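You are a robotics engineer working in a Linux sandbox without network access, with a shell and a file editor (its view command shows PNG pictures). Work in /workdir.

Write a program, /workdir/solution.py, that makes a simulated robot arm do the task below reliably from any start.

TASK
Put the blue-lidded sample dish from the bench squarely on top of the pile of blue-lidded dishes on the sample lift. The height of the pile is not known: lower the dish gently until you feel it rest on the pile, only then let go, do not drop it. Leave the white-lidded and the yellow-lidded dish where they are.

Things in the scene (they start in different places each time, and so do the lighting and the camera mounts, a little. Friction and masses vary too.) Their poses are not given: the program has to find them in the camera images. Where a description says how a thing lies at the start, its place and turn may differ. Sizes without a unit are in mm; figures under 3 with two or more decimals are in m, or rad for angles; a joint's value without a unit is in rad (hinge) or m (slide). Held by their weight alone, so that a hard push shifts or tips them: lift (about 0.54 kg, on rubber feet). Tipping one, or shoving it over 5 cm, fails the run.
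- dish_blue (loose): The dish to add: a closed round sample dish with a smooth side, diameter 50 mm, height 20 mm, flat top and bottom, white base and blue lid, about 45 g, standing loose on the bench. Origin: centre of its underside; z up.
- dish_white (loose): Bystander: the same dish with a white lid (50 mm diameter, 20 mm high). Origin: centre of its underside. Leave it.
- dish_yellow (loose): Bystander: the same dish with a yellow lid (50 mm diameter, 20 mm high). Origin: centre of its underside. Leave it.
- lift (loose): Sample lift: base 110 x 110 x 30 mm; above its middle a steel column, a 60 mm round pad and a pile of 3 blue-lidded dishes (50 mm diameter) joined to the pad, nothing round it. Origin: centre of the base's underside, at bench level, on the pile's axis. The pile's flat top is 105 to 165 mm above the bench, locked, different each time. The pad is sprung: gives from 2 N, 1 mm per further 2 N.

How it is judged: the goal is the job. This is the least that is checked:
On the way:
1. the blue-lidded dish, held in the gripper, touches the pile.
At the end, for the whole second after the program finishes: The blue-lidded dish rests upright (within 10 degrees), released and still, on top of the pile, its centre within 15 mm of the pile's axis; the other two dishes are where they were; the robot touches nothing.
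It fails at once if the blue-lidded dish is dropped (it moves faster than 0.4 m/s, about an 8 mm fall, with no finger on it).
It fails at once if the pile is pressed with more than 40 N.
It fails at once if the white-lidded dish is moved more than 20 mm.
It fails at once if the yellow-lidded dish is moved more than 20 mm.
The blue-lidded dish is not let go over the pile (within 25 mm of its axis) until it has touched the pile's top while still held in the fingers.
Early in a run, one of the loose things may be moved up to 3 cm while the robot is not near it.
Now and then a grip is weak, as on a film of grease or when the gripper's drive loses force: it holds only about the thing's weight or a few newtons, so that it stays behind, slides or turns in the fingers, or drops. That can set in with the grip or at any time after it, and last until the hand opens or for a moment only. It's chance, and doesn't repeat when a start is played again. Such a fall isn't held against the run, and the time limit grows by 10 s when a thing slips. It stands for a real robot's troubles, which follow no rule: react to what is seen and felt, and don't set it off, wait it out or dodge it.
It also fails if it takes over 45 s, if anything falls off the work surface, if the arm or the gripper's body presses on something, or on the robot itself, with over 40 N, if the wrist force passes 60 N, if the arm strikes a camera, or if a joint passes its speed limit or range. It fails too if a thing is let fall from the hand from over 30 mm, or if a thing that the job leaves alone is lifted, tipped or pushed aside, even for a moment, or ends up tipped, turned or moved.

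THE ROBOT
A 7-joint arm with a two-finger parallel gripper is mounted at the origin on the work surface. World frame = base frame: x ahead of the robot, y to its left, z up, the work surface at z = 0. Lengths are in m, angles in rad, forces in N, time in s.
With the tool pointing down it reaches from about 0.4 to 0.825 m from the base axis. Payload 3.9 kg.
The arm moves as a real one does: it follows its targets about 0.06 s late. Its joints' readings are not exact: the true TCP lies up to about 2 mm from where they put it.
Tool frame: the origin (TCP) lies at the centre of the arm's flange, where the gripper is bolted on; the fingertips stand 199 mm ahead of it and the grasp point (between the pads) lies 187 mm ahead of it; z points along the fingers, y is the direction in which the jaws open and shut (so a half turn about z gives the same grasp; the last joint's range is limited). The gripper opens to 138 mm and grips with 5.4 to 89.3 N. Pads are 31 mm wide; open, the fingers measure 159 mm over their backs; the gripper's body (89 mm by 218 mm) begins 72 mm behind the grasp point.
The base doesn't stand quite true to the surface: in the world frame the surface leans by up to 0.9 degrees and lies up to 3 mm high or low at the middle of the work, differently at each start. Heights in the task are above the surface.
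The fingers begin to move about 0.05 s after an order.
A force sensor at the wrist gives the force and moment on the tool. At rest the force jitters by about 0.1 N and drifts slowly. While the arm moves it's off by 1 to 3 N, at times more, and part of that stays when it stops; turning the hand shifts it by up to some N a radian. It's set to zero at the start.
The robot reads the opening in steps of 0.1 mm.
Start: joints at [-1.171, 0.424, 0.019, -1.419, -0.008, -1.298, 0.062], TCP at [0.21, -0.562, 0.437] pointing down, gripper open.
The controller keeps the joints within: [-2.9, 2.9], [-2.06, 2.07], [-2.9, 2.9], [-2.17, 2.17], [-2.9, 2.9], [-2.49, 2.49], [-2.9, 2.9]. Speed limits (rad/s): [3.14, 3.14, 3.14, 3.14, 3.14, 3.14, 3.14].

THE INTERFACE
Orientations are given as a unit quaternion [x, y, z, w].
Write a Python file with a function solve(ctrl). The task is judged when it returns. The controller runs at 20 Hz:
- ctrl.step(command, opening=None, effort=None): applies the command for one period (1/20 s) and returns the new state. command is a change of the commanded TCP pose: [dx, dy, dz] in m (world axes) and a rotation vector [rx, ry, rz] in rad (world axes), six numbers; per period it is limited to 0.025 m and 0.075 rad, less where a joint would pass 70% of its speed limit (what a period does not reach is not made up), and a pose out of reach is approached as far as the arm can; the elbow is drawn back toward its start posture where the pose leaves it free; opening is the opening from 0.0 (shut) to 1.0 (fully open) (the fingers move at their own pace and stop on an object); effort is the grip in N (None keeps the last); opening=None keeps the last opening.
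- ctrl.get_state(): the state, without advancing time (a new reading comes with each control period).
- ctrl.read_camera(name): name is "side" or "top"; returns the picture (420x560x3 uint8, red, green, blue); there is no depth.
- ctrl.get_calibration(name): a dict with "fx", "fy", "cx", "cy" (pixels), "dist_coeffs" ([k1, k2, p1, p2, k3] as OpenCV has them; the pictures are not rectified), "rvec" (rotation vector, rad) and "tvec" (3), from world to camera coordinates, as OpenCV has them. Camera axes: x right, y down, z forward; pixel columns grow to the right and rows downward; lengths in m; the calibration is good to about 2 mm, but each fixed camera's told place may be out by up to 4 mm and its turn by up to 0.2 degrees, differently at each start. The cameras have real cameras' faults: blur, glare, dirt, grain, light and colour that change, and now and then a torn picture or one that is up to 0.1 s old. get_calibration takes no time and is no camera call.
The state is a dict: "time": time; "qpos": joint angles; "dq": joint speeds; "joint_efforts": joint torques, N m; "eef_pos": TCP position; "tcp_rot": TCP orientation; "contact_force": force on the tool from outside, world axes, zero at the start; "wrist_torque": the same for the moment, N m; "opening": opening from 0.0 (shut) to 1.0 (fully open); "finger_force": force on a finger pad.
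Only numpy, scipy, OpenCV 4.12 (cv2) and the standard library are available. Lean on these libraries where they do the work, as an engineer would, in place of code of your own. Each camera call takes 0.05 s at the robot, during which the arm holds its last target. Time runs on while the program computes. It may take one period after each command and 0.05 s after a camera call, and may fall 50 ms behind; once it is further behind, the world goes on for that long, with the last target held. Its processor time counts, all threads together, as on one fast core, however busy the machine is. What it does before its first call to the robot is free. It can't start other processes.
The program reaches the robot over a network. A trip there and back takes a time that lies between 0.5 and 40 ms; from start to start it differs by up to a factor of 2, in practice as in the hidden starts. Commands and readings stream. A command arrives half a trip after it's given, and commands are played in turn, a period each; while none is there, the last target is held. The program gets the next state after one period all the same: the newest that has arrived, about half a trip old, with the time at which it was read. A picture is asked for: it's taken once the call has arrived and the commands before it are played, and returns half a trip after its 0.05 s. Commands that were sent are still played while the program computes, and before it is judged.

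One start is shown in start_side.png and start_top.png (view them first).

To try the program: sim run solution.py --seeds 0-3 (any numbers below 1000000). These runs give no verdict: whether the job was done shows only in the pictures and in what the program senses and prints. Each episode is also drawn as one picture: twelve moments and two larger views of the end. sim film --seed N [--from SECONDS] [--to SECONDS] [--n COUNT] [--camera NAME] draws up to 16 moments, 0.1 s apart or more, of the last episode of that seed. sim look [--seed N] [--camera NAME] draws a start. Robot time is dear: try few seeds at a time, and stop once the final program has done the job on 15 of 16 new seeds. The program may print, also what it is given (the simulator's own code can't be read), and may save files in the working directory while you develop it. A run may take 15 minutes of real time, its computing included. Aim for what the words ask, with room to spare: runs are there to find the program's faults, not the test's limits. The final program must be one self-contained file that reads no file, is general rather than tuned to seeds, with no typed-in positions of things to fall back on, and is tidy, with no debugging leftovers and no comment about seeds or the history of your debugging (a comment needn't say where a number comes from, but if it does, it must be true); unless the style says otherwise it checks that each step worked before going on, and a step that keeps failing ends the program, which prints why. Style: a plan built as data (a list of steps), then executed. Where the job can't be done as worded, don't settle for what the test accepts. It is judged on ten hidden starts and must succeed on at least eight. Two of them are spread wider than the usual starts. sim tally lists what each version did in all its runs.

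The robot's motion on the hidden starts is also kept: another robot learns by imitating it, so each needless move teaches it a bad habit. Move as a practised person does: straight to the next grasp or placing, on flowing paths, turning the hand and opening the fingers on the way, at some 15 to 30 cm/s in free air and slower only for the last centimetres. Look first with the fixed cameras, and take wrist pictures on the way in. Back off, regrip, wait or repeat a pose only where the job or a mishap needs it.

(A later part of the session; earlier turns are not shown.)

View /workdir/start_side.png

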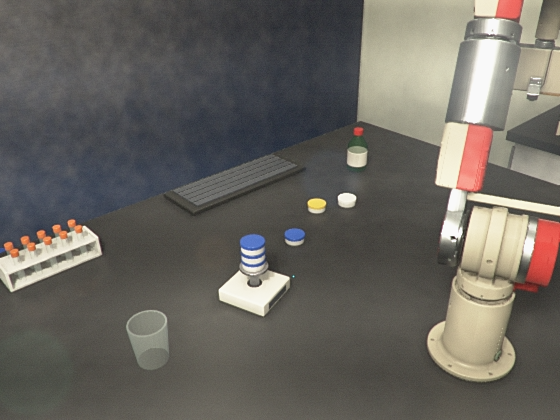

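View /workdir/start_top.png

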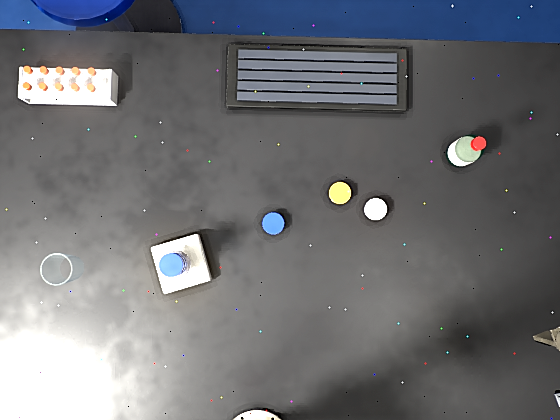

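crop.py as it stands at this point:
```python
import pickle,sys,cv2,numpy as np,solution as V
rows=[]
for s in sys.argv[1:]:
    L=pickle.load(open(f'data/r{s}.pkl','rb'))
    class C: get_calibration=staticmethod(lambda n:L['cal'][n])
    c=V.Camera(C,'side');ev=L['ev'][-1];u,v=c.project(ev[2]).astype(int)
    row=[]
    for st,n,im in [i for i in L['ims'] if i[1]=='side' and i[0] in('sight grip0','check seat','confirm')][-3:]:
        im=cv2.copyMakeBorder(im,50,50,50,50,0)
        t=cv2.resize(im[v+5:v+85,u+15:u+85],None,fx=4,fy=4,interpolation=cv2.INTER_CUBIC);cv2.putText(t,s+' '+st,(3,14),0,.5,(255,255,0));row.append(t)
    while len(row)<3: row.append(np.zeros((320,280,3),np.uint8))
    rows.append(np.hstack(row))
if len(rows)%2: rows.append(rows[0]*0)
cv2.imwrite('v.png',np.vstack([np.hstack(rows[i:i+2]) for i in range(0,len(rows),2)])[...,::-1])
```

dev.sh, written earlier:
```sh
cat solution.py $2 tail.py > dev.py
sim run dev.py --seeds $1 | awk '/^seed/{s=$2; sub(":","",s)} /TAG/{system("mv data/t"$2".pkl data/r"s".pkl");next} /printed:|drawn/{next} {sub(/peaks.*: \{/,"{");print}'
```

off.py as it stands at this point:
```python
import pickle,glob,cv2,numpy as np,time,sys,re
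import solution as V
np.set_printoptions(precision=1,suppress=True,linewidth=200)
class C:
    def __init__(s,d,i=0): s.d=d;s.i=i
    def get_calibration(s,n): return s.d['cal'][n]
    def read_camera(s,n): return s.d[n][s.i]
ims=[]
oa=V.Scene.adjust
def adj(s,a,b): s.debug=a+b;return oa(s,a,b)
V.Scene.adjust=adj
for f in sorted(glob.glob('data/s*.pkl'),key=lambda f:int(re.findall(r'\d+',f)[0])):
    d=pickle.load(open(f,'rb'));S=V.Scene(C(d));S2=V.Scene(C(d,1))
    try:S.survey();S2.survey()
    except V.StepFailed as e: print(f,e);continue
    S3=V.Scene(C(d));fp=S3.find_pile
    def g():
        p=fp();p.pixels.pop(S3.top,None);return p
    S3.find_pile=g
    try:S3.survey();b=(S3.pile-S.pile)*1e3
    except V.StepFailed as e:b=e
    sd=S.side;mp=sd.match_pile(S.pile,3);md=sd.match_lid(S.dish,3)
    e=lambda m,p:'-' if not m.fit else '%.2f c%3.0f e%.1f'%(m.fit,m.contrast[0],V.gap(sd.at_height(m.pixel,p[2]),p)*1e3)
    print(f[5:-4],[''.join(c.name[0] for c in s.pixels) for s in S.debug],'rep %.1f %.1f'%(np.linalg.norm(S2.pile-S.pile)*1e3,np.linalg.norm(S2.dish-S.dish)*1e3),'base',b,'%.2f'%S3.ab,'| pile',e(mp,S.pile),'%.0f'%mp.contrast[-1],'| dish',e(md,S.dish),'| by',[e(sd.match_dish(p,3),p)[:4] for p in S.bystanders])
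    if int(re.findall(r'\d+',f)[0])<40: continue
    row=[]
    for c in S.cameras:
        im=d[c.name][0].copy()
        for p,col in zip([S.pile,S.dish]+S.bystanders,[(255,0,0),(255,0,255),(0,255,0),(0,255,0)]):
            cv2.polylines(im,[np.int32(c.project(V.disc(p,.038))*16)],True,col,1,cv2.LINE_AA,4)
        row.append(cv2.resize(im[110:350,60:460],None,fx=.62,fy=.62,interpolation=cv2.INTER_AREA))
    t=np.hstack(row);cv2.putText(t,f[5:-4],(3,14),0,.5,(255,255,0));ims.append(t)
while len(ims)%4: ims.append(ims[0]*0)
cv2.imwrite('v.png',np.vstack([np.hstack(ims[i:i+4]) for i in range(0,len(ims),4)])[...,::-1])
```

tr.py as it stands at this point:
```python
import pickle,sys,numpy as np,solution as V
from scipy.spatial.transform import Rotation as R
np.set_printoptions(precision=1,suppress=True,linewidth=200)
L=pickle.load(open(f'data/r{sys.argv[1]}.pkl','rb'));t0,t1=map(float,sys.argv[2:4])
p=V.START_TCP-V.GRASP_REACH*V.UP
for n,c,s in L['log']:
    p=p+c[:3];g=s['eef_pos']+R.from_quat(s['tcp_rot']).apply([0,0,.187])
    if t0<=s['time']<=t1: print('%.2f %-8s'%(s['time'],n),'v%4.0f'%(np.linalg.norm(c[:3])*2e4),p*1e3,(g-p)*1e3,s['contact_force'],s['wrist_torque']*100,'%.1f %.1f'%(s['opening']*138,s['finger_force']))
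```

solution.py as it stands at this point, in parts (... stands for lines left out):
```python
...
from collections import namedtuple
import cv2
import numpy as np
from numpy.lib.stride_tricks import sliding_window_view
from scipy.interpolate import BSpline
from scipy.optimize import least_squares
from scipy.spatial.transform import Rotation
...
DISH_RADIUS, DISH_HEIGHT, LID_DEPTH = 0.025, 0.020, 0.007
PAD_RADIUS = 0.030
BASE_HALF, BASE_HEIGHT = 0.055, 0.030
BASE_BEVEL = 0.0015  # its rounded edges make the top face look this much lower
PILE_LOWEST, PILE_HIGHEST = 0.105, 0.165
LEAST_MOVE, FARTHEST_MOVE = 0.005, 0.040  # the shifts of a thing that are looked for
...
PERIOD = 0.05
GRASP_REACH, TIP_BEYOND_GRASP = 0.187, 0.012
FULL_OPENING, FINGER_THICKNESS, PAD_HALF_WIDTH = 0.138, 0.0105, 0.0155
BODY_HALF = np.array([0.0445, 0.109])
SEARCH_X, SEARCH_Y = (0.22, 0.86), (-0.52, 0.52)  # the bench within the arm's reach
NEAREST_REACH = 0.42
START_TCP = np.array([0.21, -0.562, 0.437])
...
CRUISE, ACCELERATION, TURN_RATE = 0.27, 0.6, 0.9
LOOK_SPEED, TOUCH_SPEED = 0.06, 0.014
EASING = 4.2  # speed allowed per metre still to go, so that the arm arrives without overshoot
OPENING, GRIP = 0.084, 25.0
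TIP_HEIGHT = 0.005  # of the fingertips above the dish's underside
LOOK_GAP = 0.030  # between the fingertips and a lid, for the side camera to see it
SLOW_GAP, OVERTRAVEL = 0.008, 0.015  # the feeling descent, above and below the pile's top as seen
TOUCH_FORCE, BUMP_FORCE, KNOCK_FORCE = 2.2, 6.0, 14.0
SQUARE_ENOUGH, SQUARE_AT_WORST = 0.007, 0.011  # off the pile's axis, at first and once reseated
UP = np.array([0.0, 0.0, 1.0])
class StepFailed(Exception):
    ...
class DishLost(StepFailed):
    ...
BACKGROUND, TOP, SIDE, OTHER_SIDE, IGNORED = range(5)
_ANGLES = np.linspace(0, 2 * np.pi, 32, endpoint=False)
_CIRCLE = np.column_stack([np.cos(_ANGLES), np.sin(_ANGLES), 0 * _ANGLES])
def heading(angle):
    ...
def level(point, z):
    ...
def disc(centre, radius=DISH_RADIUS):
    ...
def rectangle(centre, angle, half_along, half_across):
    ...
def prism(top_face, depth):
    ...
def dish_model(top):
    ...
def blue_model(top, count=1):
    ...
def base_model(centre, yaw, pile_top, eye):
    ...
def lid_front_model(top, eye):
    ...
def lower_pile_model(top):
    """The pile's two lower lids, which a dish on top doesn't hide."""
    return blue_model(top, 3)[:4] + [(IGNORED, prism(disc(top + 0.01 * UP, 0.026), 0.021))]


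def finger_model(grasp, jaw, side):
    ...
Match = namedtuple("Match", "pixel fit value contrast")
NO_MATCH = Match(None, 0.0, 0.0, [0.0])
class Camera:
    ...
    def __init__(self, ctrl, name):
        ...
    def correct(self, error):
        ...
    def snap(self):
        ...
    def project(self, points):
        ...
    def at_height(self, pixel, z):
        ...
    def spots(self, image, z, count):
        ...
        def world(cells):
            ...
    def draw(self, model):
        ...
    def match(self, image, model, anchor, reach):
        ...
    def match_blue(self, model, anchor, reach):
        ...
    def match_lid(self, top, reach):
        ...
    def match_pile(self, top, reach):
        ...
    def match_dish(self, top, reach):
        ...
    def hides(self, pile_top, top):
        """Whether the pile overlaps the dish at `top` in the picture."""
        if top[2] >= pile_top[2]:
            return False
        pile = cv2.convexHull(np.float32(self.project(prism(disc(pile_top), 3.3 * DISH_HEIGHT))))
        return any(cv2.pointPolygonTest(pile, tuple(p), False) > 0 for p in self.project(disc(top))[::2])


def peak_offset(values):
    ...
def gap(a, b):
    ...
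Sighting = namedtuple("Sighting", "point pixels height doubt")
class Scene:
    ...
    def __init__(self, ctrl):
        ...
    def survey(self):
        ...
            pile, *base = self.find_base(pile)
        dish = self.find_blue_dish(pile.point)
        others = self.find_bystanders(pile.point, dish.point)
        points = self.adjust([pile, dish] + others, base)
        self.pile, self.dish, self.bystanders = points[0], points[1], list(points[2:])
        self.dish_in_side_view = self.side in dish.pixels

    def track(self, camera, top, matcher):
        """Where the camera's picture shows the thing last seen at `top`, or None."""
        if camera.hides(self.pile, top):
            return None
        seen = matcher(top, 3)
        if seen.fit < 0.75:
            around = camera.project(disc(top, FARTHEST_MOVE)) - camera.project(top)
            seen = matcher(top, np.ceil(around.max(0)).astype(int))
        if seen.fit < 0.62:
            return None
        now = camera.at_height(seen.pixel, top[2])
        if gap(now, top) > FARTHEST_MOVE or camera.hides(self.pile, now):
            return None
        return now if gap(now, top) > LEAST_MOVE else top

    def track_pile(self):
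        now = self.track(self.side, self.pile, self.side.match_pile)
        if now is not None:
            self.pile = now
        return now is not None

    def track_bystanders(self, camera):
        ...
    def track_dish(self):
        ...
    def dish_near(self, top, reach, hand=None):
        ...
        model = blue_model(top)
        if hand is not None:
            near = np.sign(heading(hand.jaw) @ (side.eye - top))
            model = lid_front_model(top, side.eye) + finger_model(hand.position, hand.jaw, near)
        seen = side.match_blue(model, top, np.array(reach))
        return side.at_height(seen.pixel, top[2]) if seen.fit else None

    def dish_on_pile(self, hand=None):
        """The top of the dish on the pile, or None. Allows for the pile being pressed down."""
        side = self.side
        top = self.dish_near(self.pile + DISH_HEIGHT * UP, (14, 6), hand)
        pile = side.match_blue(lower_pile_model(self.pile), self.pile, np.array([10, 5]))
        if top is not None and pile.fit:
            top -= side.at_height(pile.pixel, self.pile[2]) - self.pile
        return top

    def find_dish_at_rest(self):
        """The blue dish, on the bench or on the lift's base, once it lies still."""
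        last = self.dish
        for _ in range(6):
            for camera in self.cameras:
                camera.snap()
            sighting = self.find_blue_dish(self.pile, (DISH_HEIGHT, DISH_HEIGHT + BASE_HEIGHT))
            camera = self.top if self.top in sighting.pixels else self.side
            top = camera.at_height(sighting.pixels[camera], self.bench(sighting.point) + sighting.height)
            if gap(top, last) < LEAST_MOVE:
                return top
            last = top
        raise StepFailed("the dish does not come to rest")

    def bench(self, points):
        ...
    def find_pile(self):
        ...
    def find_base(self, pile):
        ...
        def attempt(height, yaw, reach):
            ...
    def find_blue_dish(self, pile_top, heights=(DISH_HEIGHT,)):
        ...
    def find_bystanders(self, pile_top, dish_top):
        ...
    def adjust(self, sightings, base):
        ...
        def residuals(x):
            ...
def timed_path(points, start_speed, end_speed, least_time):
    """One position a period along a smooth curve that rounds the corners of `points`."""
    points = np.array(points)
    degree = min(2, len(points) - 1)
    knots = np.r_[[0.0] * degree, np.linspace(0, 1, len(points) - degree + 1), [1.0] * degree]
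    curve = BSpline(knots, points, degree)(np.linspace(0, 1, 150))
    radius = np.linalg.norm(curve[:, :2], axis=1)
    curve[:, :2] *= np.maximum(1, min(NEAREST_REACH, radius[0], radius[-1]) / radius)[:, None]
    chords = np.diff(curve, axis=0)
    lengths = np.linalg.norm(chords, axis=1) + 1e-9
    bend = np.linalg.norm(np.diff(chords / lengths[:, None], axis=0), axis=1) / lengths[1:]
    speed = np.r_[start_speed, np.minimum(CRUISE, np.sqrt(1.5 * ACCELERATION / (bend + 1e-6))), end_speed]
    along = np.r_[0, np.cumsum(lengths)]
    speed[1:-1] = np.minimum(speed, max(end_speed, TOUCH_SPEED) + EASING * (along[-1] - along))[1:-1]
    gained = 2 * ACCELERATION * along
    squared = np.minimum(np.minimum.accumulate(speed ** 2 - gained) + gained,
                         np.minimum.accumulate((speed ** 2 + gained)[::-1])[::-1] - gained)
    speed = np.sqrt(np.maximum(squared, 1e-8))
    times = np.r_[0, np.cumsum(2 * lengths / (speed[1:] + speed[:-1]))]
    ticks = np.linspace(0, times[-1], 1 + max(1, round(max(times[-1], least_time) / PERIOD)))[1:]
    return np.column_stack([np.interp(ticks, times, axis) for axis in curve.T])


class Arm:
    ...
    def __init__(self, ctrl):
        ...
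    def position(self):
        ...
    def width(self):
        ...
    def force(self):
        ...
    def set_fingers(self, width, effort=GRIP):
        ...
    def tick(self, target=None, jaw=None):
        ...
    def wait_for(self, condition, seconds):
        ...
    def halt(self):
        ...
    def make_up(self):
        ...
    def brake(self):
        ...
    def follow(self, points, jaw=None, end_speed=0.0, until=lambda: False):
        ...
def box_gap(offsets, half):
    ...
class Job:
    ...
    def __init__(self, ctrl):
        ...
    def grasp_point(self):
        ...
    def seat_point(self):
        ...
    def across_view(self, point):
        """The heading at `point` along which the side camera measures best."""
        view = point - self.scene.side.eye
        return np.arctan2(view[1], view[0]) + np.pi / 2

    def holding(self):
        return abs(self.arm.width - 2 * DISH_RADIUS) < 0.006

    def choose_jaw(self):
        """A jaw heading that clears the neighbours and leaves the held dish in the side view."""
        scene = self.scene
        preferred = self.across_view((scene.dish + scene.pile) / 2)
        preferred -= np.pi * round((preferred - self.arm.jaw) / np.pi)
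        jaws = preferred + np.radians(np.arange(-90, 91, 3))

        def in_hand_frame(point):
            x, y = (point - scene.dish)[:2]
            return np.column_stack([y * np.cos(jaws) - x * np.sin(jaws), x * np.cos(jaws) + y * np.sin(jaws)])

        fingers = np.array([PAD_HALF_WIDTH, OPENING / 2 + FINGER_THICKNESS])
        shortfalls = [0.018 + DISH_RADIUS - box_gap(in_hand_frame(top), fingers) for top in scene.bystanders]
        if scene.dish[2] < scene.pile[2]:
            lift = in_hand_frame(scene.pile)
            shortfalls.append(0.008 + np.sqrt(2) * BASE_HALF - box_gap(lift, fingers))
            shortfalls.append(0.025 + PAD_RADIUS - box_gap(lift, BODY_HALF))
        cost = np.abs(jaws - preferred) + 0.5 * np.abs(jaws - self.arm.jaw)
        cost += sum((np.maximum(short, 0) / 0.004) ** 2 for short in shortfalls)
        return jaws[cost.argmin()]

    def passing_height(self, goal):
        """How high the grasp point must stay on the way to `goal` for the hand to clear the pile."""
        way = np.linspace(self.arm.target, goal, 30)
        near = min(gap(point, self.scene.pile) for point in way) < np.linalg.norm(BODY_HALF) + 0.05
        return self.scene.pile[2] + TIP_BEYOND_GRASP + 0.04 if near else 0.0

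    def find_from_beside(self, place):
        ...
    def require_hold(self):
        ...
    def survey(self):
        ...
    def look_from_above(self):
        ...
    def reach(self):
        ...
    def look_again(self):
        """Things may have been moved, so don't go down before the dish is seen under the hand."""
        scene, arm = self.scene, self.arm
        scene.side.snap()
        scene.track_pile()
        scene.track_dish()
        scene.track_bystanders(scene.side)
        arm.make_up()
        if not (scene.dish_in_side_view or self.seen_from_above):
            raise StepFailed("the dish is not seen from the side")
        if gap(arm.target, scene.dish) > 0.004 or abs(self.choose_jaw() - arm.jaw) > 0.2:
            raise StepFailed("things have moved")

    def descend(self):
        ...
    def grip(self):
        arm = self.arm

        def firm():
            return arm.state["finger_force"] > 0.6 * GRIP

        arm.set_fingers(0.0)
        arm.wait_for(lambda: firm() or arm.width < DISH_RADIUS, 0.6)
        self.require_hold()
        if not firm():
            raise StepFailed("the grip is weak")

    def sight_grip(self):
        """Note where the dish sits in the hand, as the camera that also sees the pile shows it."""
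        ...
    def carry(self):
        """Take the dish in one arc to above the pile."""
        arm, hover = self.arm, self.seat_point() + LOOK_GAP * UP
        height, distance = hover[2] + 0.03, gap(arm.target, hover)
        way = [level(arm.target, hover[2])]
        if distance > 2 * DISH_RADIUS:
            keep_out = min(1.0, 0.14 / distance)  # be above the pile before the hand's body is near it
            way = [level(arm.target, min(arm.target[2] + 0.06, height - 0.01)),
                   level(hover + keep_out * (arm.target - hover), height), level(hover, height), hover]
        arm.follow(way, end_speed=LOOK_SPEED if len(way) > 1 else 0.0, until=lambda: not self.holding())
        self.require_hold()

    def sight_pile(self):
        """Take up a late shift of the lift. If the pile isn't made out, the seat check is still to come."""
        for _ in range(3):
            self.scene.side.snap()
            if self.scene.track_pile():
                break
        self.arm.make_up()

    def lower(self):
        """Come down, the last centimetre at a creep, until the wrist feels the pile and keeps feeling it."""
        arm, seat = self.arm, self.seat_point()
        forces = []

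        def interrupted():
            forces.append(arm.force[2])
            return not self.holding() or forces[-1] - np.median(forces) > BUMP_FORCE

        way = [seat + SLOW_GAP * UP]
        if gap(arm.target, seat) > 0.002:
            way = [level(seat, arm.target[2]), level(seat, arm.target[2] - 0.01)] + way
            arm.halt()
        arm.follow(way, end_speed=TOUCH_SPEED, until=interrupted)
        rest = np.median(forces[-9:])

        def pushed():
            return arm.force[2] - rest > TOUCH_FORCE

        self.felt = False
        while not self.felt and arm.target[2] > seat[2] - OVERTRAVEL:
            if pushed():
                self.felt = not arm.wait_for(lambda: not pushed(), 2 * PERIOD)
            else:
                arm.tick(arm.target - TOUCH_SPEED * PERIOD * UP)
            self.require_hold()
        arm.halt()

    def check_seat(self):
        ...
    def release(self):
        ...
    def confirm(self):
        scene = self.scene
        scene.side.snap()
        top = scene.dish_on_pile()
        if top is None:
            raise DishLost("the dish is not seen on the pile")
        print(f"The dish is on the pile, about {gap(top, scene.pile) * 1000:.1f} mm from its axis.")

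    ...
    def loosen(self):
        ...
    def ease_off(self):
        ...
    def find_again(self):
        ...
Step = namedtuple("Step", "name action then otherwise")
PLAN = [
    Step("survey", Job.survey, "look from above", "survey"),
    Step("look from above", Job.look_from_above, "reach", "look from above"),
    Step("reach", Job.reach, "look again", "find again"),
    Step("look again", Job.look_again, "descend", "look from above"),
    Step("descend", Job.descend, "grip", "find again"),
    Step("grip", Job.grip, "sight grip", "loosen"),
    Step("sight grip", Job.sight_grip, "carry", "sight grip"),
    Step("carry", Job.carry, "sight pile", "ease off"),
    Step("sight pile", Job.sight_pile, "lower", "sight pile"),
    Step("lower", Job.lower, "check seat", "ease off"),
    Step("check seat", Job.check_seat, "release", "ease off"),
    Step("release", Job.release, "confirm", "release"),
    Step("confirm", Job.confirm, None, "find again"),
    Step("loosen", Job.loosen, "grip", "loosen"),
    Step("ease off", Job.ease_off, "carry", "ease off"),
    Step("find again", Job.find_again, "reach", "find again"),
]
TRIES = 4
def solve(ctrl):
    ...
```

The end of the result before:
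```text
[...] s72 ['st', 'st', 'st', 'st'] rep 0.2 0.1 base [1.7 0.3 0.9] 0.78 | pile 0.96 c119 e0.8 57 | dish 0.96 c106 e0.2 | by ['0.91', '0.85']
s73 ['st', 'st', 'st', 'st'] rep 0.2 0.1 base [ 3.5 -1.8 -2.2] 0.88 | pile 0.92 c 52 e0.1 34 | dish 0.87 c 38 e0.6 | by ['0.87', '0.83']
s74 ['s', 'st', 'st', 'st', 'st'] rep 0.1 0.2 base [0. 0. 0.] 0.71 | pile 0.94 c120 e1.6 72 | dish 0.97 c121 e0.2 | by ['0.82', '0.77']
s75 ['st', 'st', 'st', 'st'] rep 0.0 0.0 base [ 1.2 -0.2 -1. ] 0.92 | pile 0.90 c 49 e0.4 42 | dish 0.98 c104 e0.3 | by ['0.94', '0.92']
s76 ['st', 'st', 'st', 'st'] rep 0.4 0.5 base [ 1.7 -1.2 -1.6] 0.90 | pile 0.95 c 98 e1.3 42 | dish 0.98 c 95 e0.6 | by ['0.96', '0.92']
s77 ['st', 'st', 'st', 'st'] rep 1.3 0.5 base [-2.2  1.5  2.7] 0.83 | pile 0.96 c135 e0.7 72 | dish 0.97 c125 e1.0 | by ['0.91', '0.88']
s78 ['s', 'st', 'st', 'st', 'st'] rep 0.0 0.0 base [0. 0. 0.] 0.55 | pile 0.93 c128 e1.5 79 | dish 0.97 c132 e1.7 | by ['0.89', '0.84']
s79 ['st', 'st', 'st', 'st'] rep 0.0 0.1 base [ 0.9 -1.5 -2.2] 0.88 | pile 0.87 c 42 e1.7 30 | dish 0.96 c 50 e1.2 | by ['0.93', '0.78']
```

```bash
cd /workdir; sed -i '/self.ab=above.fit/d' solution.py; sed -i "s/'%.2f'%S3.ab,//" off.py; for s in 28 56 64 60 79 76 55; do sh dev.sh $s-$s | grep -v "^1 run"; done; python3 crop.py 28 56 64 60 79 76 55
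```

View /workdir/v.png

```text
seed 28: ran (10.99 s, 0.05 s of it while the program computed)
  {'wrist_N': 3.66, 'joint_speed': 0.19}
      0.00 survey pile [527.5 369.3 145.1] dish [473.6  30.6  20.5] by [[498.0, -244.0], [548.0, -172.0]]
      3.11 reach jaw -122
      3.11 look again pile [527.5 369.3 145.1] dish [455.2  26.7  20.5] by [[498.0, -244.0], [548.0, -172.0]]
    look again: things have moved
      3.74 reach jaw -122
      4.93 sight grip  inhand [1.4 1.2 3.2] w 49.6 ff 25.0
      8.50 lower pos-seat [ 0.1  0.1 -1.4] F 3.5 felt True
      8.50 check seat [ 1.1 -0.6]
    The dish is on the pile, about 0.9 mm from its axis.
      9.59 confirm [-0.8  0.3]
      end 9.675
seed 56: ran (12.99 s, 0.14 s of it while the program computed)
  {'wrist_N': 3.92, 'joint_speed': 0.16}
      0.00 survey pile [567.6 128.  118.2] dish [ 521.7 -224.9   19.5] by [[554.0, -28.0], [558.0, -301.0]]
      2.56 reach jaw -132
      2.56 look again pile [567.6 128.  118.2] dish [ 517.8 -245.3   19.5] by [[554.0, -28.0], [558.0, -295.0]]
    look again: things have moved
      3.20 reach jaw -133
      4.39 sight grip  inhand [-0.  -0.6  2.8] w 49.7 ff 25.0
      8.19 lower pos-seat [ 1.1 -2.5 -3.6] F 3.6 felt True
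      8.19 check seat [ 7.8 -9.4]
    check seat: the dish sits 12 mm off the pile's axis
      10.47 lower pos-seat [ 0.2 -0.3 -0.2] F 3.7 felt True
      10.47 check seat [-1.  -0.3]
    The dish is on the pile, about 1.0 mm from its axis.
      11.57 confirm [-1.   0.1]
      end 11.675
seed 64: ran (11.65 s, 0.07 s of it while the program computed)
  {'wrist_N': 3.8, 'joint_speed': 0.24}
      0.00 survey pile [592.1  96.3 142.8] dish [445.6  65.6  19. ] by [[587.0, -288.0], [503.0, -130.0]]
      4.02 reach jaw -125
      4.02 look again pile [592.1  96.3 142.8] dish [416.9  62.3  19. ] by [[587.0, -288.0], [503.0, -130.0]]
    look again: things have moved
      4.74 reach jaw -129
      5.87 sight grip  inhand [1.2 1.2 2.9] w 49.6 ff 25.2
      9.18 lower pos-seat [ 0.2 -0.  -0.9] F 3.8 felt True
      9.18 check seat [ 1.9 -2. ]
    The dish is on the pile, about 0.9 mm from its axis.
      10.26 confirm [ 0.7 -0.6]
      end 10.3417
seed 60: ran (12.22 s, 0.06 s of it while the program computed)
  {'wrist_N': 3.48, 'joint_speed': 0.26}
      0.00 survey pile [629.1 242.2 132.3] dish [552.  104.3  18.7] by [[588.0, -314.0], [491.0, -178.0]]
      4.16 reach jaw -160
      4.16 look again pile [631.4 260.  132.3] dish [552.  104.3  18.7] by [[588.0, -314.0], [491.0, -178.0]]
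    look again: things have moved
      5.39 reach jaw -120
      6.58 sight grip  inhand [ 1.3 -0.2  3.5] w 49.7 ff 25.0
      9.74 lower pos-seat [ 0.2 -0.  -1.4] F 3.5 felt True
      9.74 check seat [1.4 1.3]
    The dish is on the pile, about 2.4 mm from its axis.
      10.82 confirm [2.3 0.3]
      end 10.9083
seed 79: ran (10.12 s)
  {'wrist_N': 4.49, 'joint_speed': 0.18}
      0.00 survey pile [607.3 241.2 153.8] dish [ 574.3 -392.7   23.6] by [[481.0, -169.0], [478.0, 11.0]]
      2.20 reach jaw -133
      3.28 sight grip pile [593.7 217.5 153.8] dish [ 574.3 -392.7   23.6] by [[481.0, -169.0], [478.0, 11.0]] inhand [1.7 1.4 2.7] w 49.6 ff 25.0
      7.64 lower pos-seat [ 2.1 -3.8 -0.7] F 4.3 felt True
      7.64 check seat [ 5. -4.]
    The dish is on the pile, about 4.7 mm from its axis.
      8.72 confirm [ 2.2 -4.2]
      end 8.8083
seed 76: ran (10.48 s)
  {'wrist_N': 3.62, 'joint_speed': 0.18}
      0.00 survey pile [564.1 375.7 156.3] dish [ 434.6 -361.1   21.4] by [[456.0, -142.0], [476.0, -9.0]]
      1.89 reach jaw -132
      2.92 sight grip  inhand [-0.2 -1.   3. ] w 49.7 ff 25.2
      8.02 lower pos-seat [ 2.1 -2.9 -2. ] F 3.7 felt True
      8.02 check seat [ 0.6 -2.5]
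    The dish is on the pile, about 3.1 mm from its axis.
      9.10 confirm [-0.1 -3.1]
      end 9.175
seed 55: ran (10.42 s)
  {'wrist_N': 3.96, 'joint_speed': 0.19}
      0.00 survey pile [641.5 214.4 134.8] dish [483.1 -97.9  21. ] by [[492.0, -183.0], [533.0, -290.0]]
      2.70 reach jaw -127
      2.70 look again pile [641.5 214.4 134.8] dish [479.2 -80.9  21. ] by [[492.0, -183.0], [533.0, -290.0]]
    look again: things have moved
      3.28 reach jaw -127
      4.47 sight grip  inhand [1.  0.6 3.1] w 49.6 ff 25.0
      7.93 lower pos-seat [ 0.2  0.6 -0.7] F 4.3 felt True
      7.93 check seat [ 3.2 -1.1]
    The dish is on the pile, about 1.6 mm from its axis.
      9.02 confirm [ 1.5 -0.4]
      end 9.1
```

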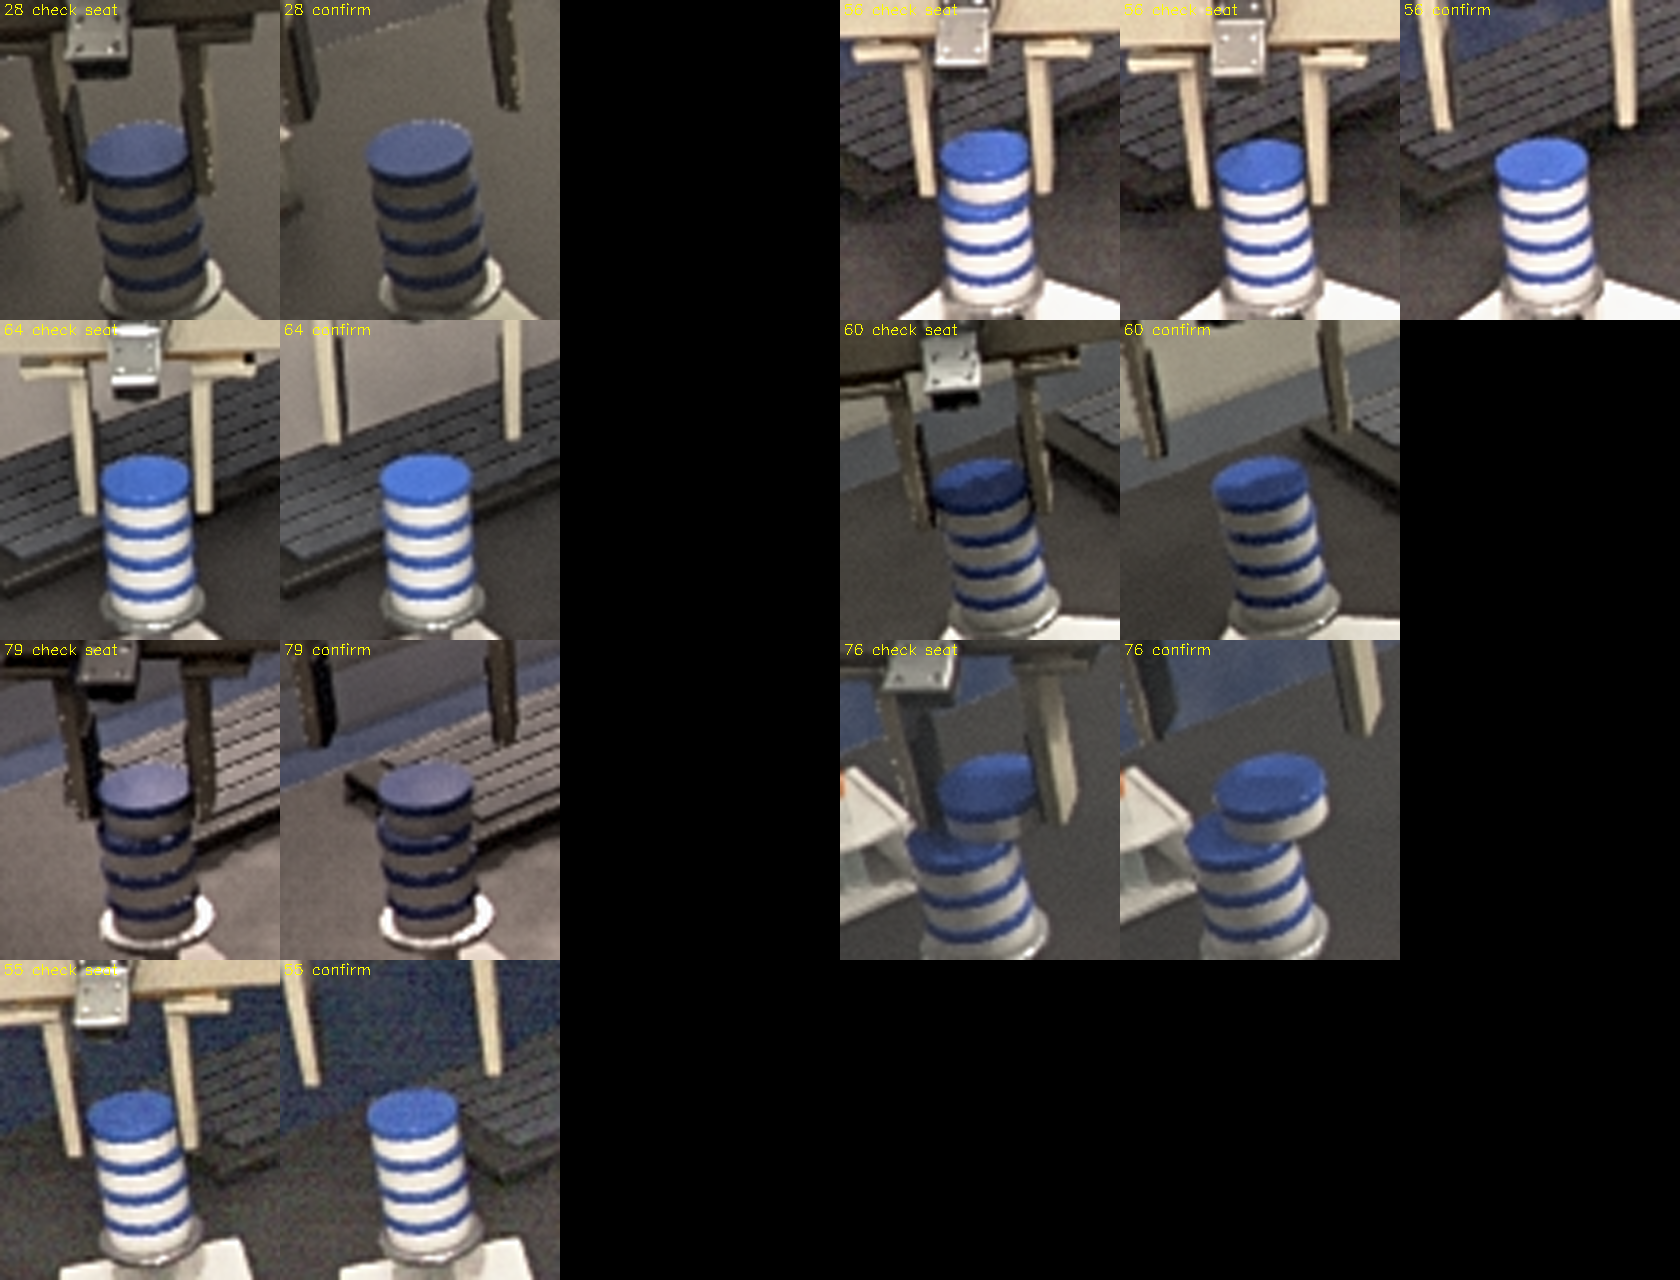

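```bash
cd /workdir; cat > d2.py <<'E'
import pickle,cv2,numpy as np,solution as V,sys
np.set_printoptions(precision=1,suppress=True,linewidth=200)
L=pickle.load(open(f'data/r{sys.argv[1]}.pkl','rb'))
class C:
    get_calibration=staticmethod(lambda n:L['cal'][n])
    def read_camera(s,n): return s.im
c=C();cam=V.Camera(c,'side');p=L['ev'][0][2];row=[];u,v=cam.project(p).astype(int);print(cam.project(p))
for st,n,im in L['ims']:
    if n!='side':continue
    c.im=im;cam.snap();print(st,cam.match_pile(p,3)[:2],cam.match_pile(p,np.array([21,12]))[:2],cam.match_blue(V.lower_pile_model(p),p,np.array([10,5]))[:2],cam.match_blue(V.lower_pile_model(p),p,np.array([20,5]))[:2])
    t=cv2.resize(im[v-45:v+55,u-35:u+35],None,fx=4,fy=4,interpolation=cv2.INTER_CUBIC);cv2.putText(t,st,(3,14),0,.5,(255,255,0));row.append(t)
cv2.imwrite('v.png',np.hstack(row)[...,::-1])
print([(e[0],round(e[1],2)) for e in L['ev']])
E
python3 d2.py 76; python3 tr.py 76 6.2 8.1
```

View /workdir/v.png

```text
[108.8 240.7]
survey (array([110.8, 238.9]), 0.958959137627686) (array([110.8, 238.9]), 0.9589615311635328) (array([111.1, 239.1]), 0.5344750585941067) (array([111.1, 239.1]), 0.5344778700423386)
look again (None, 0.0) (array([102.9, 242.2]), 0.9474979560424983) (array([102.8, 242.6]), 0.6279395349556677) (array([102.8, 242.6]), 0.6279408172014853)
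sight grip (None, 0.0) (array([102.6, 242.2]), 0.9470167548353314) (array([102.8, 242.6]), 0.6182692368019843) (array([102.8, 242.6]), 0.6182681648868074)
sight pile (None, 0.0) (array([103.2, 242. ]), 0.897706492425565) (array([102.9, 242.5]), 0.5675398326896175) (array([102.9, 242.5]), 0.5675398529123356)
sight pile (None, 0.0) (array([103.1, 242. ]), 0.9000066435725309) (array([102.9, 242.5]), 0.5635518321270978) (array([102.9, 242.5]), 0.5635535171007306)
sight pile (None, 0.0) (array([103.2, 242. ]), 0.899046621771273) (array([102.9, 242.5]), 0.5636563310836339) (array([102.9, 242.5]), 0.5636592666129243)
check seat (None, 0.0) (array([109.1, 230.3]), 0.5148221651911988) (array([103.1, 242.9]), 0.5630775436652689) (array([103.1, 242.9]), 0.5630780845521418)
confirm (None, 0.0) (array([110.6, 229.9]), 0.6215454523586792) (array([102.9, 242.5]), 0.5550663495468142) (array([102.9, 242.5]), 0.5550659217772647)
[('survey', 0.0), ('look from above', 0.0), ('reach', 1.89), ('look again', 1.89), ('descend', 2.67), ('grip', 2.92), ('sight grip', 2.92), ('carry', 6.39), ('sight pile', 6.39), ('lower', 8.02), ('check seat', 8.02), ('release', 9.1), ('confirm', 9.1)]
6.24 carry    v 126 [563.7 373.2 215.2] [-5.1 -4.9 10.9] [1.4 1.3 0.2] [ 9.3 -6.7  0.3] 49.6 25.0
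6.29 carry    v 102 [564.  375.5 210.7] [-7.   0.9 10.3] [-2.8  3.5 -0.6] [34.9 17.8 -0.3] 49.6 25.0
6.34 carry    v  83 [564.2 376.4 206.7] [-6.6  3.7  8.8] [-0.9  2.2 -1. ] [22.6  2.9 -1. ] 49.6 25.0
6.39 carry    v  67 [564.3 376.7 203.3] [-4.9  3.8  7.5] [-0.8 -0.9 -1.9] [-3.2 -0.8 -0.1] 49.6 25.0
6.67 lower    v  80 [564.3 376.7 199.3] [ 2.1 -0.2  6.8] [-0.1 -0.1 -1. ] [ 3.1  2.1 -0.8] 49.6 25.0
6.72 lower    v  80 [564.3 376.7 195.3] [ 3.7 -1.6  9.5] [0.4 0.9 1.5] [ 2.7 -2.9 -0.4] 49.6 25.0
6.77 lower    v  65 [564.3 376.7 192.1] [ 5.  -3.4  8.4] [ 0.3  0.8 -0.2] [ 5.8 -1.1  0.1] 49.6 25.0
6.82 lower    v  53 [564.3 376.7 189.5] [ 5.7 -5.5  5.8] [ 1.1 -0.1 -2.5] [-0.5 -8.6 -1.2] 49.6 25.0
6.87 lower    v  43 [564.3 376.7 187.3] [ 5.2 -7.2  4.3] [ 0.9 -1.  -1.5] [-2.1 -3.9 -1.1] 49.6 25.0
6.92 lower    v  35 [564.3 376.7 185.6] [ 4.4 -7.6  3.6] [ 0.5 -0.3 -0.8] [-2.6 -1.8  0.1] 49.6 25.0
6.97 lower    v  28 [564.3 376.7 184.2] [ 3.3 -7.   2.9] [ 0.   0.2 -0.5] [-1.6 -0.1  0.3] 49.6 25.0
7.02 lower    v  23 [564.3 376.7 183. ] [ 2.1 -5.4  2.3] [-0.3 -0.3 -1.1] [-0.4  0.3  0.1] 49.6 25.0
7.07 lower    v  19 [564.3 376.7 182.1] [ 1.1 -3.2  1.9] [-0.1 -0.1 -1. ] [ 1.4 -1.4 -1.4] 49.6 25.0
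7.12 lower    v  15 [564.3 376.7 181.3] [ 0.  -0.8  1.6] [-0.1 -0.  -0.5] [ 1.1 -3.6 -0.6] 49.6 25.0
7.17 lower    v  14 [564.3 376.7 180.6] [-1.3  1.8  1.3] [-0.9  1.2 -0.9] [18.8 10.8 -1.6] 49.6 25.0
7.22 lower    v  14 [564.3 376.7 179.9] [-1.8  3.4  1.3] [-0.3  0.8 -0.4] [4.9 0.5 0. ] 49.6 25.0
7.27 lower    v  14 [564.3 376.7 179.2] [-2.4  4.4  1.4] [-0.2  0.1 -0.2] [ 3.9 -2.3 -0.2] 49.6 25.0
7.32 lower    v  14 [564.3 376.7 178.5] [-2.9  5.1  1.4] [-0.1  0.1 -0.5] [ 3.5  0.8 -1. ] 49.6 25.0
7.37 lower    v  14 [564.3 376.7 177.8] [-3.3  5.5  1.4] [ 0.1  0.3 -0.7] [ 4.9 -0.5 -0.4] 49.6 25.0
7.42 lower    v  14 [564.3 376.7 177.1] [-3.5  5.7  1.3] [-0.3  1.2 -0.5] [9.1 4.1 0.6] 49.6 25.0
7.47 lower    v  14 [564.3 376.7 176.4] [-2.9  4.8  1.3] [-0.1  0.5 -0.6] [ 5.  -0.3  0.2] 49.6 25.0
7.52 lower    v  14 [564.3 376.7 175.7] [-1.9  3.2  1.3] [-0.2 -0.3 -1. ] [ 2.1 -1.3  0.1] 49.6 25.0
7.57 lower    v  14 [564.3 376.7 175. ] [-0.9  1.7  1.3] [-0.3 -0.  -0.9] [ 3.6 -0.6  0.5] 49.6 25.0
7.62 lower    v  14 [564.3 376.7 174.3] [0.1 0.1 1.3] [-0.3  0.3 -1.2] [ 3.8 -1.2 -0.8] 49.6 25.0
7.67 lower    v  14 [564.3 376.7 173.6] [ 1.2 -1.6  1.3] [ 0.1  0.1 -0.4] [ 3.9 -0.1  0.9] 49.6 25.0
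7.72 lower    v  14 [564.3 376.7 172.9] [ 2.4 -3.4  1.3] [-0.5  0.1 -0.9] [ 3.7 -0.6  0.5] 49.6 25.0
7.77 lower    v  14 [564.3 376.7 172.2] [ 3.7 -5.3  1.3] [ 0.3 -0.3 -0.6] [-1.4 -5.2  1.2] 49.6 25.0
7.82 lower    v  14 [564.3 376.7 171.5] [ 4.1 -6.6  1.4] [ 0.3 -0.7 -0.5] [-3.3 -3.3 -0.6] 49.6 25.0
7.87 lower    v  14 [564.3 376.7 170.8] [ 3.7 -6.4  1.5] [-0.1 -1.2  0.7] [-9.2 -9.7 -1.3] 49.6 25.0
7.92 lower    v  14 [564.3 376.7 170.1] [ 3.1 -5.2  2. ] [ 0.  -0.9  1.8] [-9.4 -8.   0.2] 49.6 25.0
7.97 lower    v   0 [564.3 376.7 170.1] [ 2.6 -3.9  1.6] [ 0.2 -0.5  2.5] [-13.1  -7.9  -1.2] 49.6 25.0
8.02 lower    v   0 [564.3 376.7 170.1] [ 2.1 -2.9  1.2] [ 0.2 -0.9  3.1] [-15.2 -11.1  -1.9] 49.6 25.0
```

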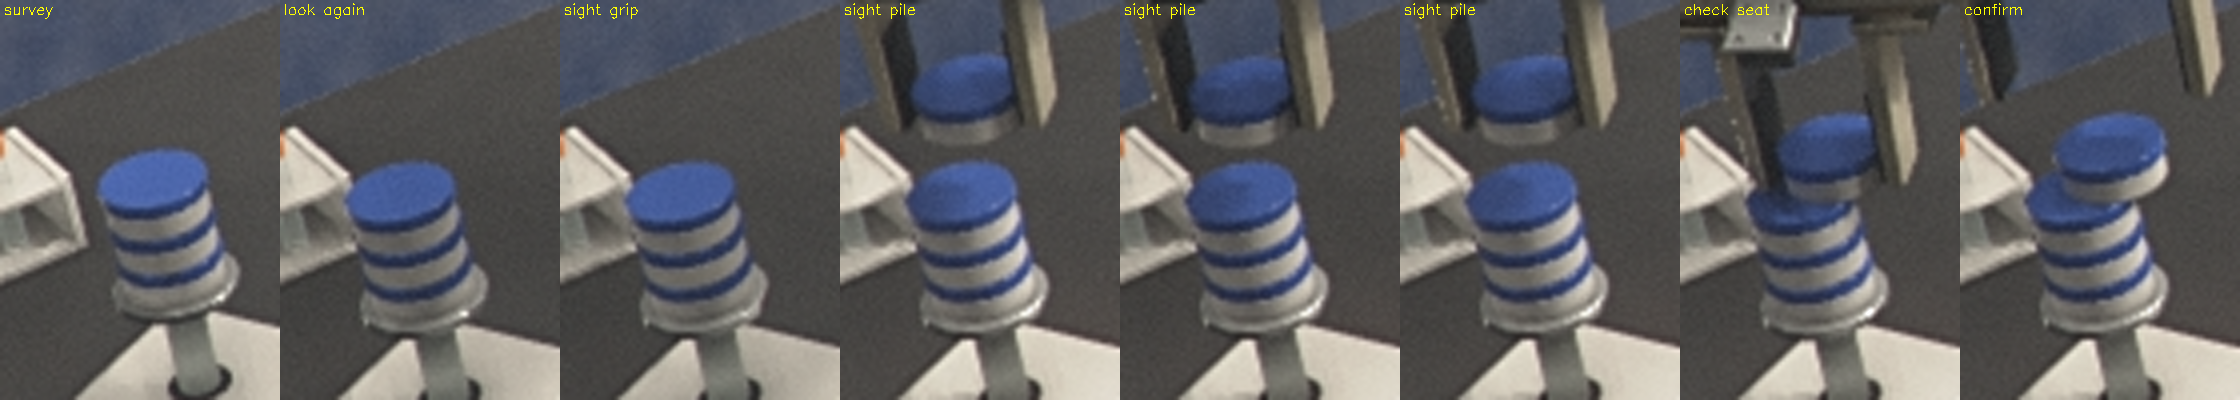

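```bash
cd /workdir; python3 - <<'E'
s=open('solution.py').read()
def rep(a,b):
    global s
    assert a in s,a
    s=s.replace(a,b)
def between(a,b,new):
    global s
    i=s.index(a);j=s.index(b,i);s=s[:i]+new+s[j:]
rep("if top[2] >= pile_top[2]:","if top[2] > pile_top[2] - DISH_HEIGHT / 2:")
rep("blue_model(top, 3)[:4]","blue_model(top, 3)[:-2]")
rep("        if seen.fit < 0.62:\n","        if seen.fit < least_fit:\n")
rep("def track(self, camera, top, matcher):","def track(self, camera, top, matcher, least_fit=0.65):")
rep("self.side.match_pile)\n        if now","self.side.match_pile, least_fit=0.5)\n        if now")
between("    def dish_on_pile","    def find_dish_at_rest",'''    def dish_on_pile(self, hand=None):
        """The top of the dish on the pile, placed against the pile in the same picture, or None."""
        side = self.side
        top = self.dish_near(self.pile + DISH_HEIGHT * UP, (14, 6), hand)
        pile = side.match(side.blueness, lower_pile_model(self.pile), self.pile, np.array([16, 5]))
        if top is None or pile.fit < 0.35 or pile.contrast[0] <= 0:
            return None
        return top + self.pile - side.at_height(pile.pixel, self.pile[2])

''')
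between("    def sight_pile","    def lower(self)",'''    def sight_pile(self):
        """The lift may have been moved, so see it under the dish before going down."""
        self.scene.side.snap()
        self.arm.make_up()
        if not self.scene.track_pile():
            raise StepFailed("the pile is not seen")

''')
rep('''            self.require_hold()
        arm.halt()

''','''            self.require_hold()
        arm.halt()
        if gap(arm.position, seat) > 0.002:
            arm.wait_for(lambda: gap(arm.position, seat) < 0.0015, 0.6)

''')
rep('''        print(f"The dish is on the pile, about {gap(top, scene.pile) * 1000:.1f} mm from its axis.")''','''        miss = gap(top, scene.pile)
        if miss > SQUARE_AT_WORST:
            raise DishLost(f"the dish was left {miss * 1000:.0f} mm off the pile's axis")
        print(f"The dish is on the pile, about {miss * 1000:.0f} mm from its axis.")''')
rep('''    gained = 2 *''','''    sideways = np.linalg.norm(chords[:, :2], axis=1)
    to_go = np.cumsum(sideways[::-1])[::-1]
    speed[1:-1] = np.minimum(speed[:-1], (TOUCH_SPEED + EASING * to_go) * lengths / (sideways + 1e-12))[1:]
    gained = 2 *''')
between("    def choose_jaw","    def passing_height",'''    def crowding(self, jaws):
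        """For each jaw heading, how badly the open hand at the dish lacks room."""
        scene = self.scene

        def in_hand_frame(point):
            x, y = (point - scene.dish)[:2]
            return np.column_stack([y * np.cos(jaws) - x * np.sin(jaws), x * np.cos(jaws) + y * np.sin(jaws)])

        fingers = np.array([PAD_HALF_WIDTH, OPENING / 2 + FINGER_THICKNESS])
        shortfalls = [0.018 + DISH_RADIUS - box_gap(in_hand_frame(top), fingers) for top in scene.bystanders]
        if scene.dish[2] < scene.pile[2]:
            lift = in_hand_frame(scene.pile)
            shortfalls.append(0.008 + np.sqrt(2) * BASE_HALF - box_gap(lift, fingers))
            shortfalls.append(0.025 + PAD_RADIUS - box_gap(lift, BODY_HALF))
        return sum(((np.maximum(short, 0) / 0.004) ** 2 for short in shortfalls), np.zeros(len(jaws)))

    def choose_jaw(self):
        """A jaw heading that clears the neighbours and leaves the held dish in the side view."""
        scene, arm = self.scene, self.arm
        preferred = self.across_view((scene.dish + scene.pile) / 2)
        preferred -= np.pi * round((preferred - arm.jaw) / np.pi)
        jaws = preferred + np.radians(np.arange(-90, 91, 3))
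        best = jaws[np.argmin(np.abs(jaws - preferred) + 0.5 * np.abs(jaws - arm.jaw) + self.crowding(jaws))]
        now, at_best = self.crowding(np.array([arm.jaw, best]))
        return arm.jaw if gap(arm.target, scene.dish) < 2 * FARTHEST_MOVE and now < at_best + 2 else best

''')
rep("abs(self.choose_jaw() - arm.jaw) > 0.2","self.choose_jaw() != arm.jaw")
open('solution.py','w').write(s)
E
cat > d3.py <<'E'
import pickle,glob,cv2,numpy as np,solution as V,re
from scipy.spatial.transform import Rotation as R
np.set_printoptions(precision=1,suppress=True,linewidth=200)
for f in sorted(glob.glob('data/r*.pkl'),key=lambda f:int(re.findall(r'\d+',f)[0])):
    L=pickle.load(open(f,'rb'))
    class C:
        get_calibration=staticmethod(lambda n:L['cal'][n])
        def read_camera(s,n): return s.q[n]
    c=C();c.q={'side':L['ims'][0][2],'top':L['ims'][1][2]};S=V.Scene(c);S.survey();out=[f[6:-4]]
    ev=[e for e in L['ev'] if e[0]=='check seat']
    for st,n,im in L['ims'][2:]:
        if n!='side':continue
        c.q[n]=im;S.side.snap()
        if st in('look again','sight grip','sight pile','aim'):
            ok=S.track_pile()
            if st=='sight pile' or not ok: out.append('pile %s %.2f'%(ok,S.side.match_pile(S.pile,3).fit))
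        if st in('check seat','confirm'):
            h=None
            if st=='check seat':
                e=ev.pop(0)
                class h: position=e[5];jaw=e[6]
            q=S.dish_on_pile(h);m=S.side.match(S.side.blueness,V.lower_pile_model(S.pile),S.pile,np.array([16,5]))
            out.append(f'{st[:4]} {None if q is None else (q-S.pile)[:2]*1e3} f{m.fit:.2f}')
    p=V.START_TCP-V.GRASP_REACH*V.UP;w={'descend':0,'lower':0}
    for n,cc,s in L['log']:
        p=p+cc[:3];g=s['eef_pos']+R.from_quat(s['tcp_rot']).apply([0,0,.187])
        if n in w and np.linalg.norm(cc[:3])<(.00075 if n=='lower' else 1): w[n]=max(w[n],V.gap(g,p)*1e3)
    print(*out,'wander %.1f %.1f'%tuple(w.values()),sep=' | ')
E
python3 d3.py
```

```text
0 | chec [ 0.1 -1. ] f0.84 | conf [-0.2 -2.3] f0.92 | wander 7.1 4.2
1 | chec [-1.3 -0.9] f0.90 | conf [-2.2 -0.7] f0.92 | wander 8.0 1.9
2 | pile True 0.88 | chec [1.3 0.2] f0.86 | conf [-2.  -0.5] f0.84 | wander 6.3 0.6
10 | chec [ 1.6 -0.9] f0.85 | conf [ 0.6 -0.9] f0.87 | wander 6.0 0.4
11 | chec [-1.4  1.8] f0.83 | conf [-3.  1.] f0.83 | wander 5.6 1.2
12 | chec [0.3 2.8] f0.82 | conf [-0.6  0.2] f0.86 | wander 3.6 2.8
13 | chec [-6.2  4.2] f0.86 | conf [-8.8  3.4] f0.87 | wander 6.5 0.3
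14 | pile True 0.85 | chec [-1.9  1.3] f0.78 | conf [-1.8 -0.3] f0.76 | wander 3.2 5.5
15 | chec [ 2.  -0.5] f0.84 | conf [-1.4  0.4] f0.81 | wander 2.9 0.5
18 | pile True 0.96 | chec [ 4.7 -1.5] f0.81 | conf [ 4.1 -2.3] f0.90 | wander 6.5 3.1
25 | pile True 0.78 | chec [2.2 1.6] f0.71 | conf [-0.6  1.3] f0.65 | wander 5.4 0.6
26 | pile True 0.96 | chec [ 2.6 -3. ] f0.87 | conf [ 0.8 -1.1] f0.93 | wander 8.9 3.1
27 | pile True 0.88 | chec [-1.3  3.6] f0.61 | conf [-2.3  3.4] f0.61 | wander 2.7 0.8
28 | pile True 0.93 | chec [-0.7  0.4] f0.79 | conf [-3.2  0.9] f0.73 | wander 2.8 4.8
29 | pile True 0.89 | chec [-0.4 -0.9] f0.79 | conf [ 0.2 -0.7] f0.73 | wander 6.3 0.9
55 | pile True 0.92 | chec [1.2 0.5] f0.83 | conf [-0.6  0.2] f0.92 | wander 5.3 2.7
56 | pile True 0.94 | chec [ 6.3 -8.9] f0.87 | pile True 0.89 | chec [-2.5  0.3] f0.88 | conf [-3.1  2. ] f0.87 | wander 10.2 3.9
60 | pile True 0.90 | chec [-0.3  1.1] f0.86 | conf [0.3 0.2] f0.78 | wander 1.1 0.8
64 | pile False 0.00 | pile True 0.95 | pile True 0.94 | pile True 0.95 | chec [-0.1 -0.3] f0.92 | conf [-1.2  0.3] f0.89 | wander 2.3 0.3
76 | pile True 0.89 | pile True 0.90 | pile True 0.90 | chec [  0.3 -15.3] f0.85 | conf [ -3.6 -18.4] f0.76 | wander 4.2 7.8
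79 | pile True 0.85 | chec [ 2.6 -3. ] f0.67 | conf [ 0.5 -2.7] f0.76 | wander 7.1 4.9
```

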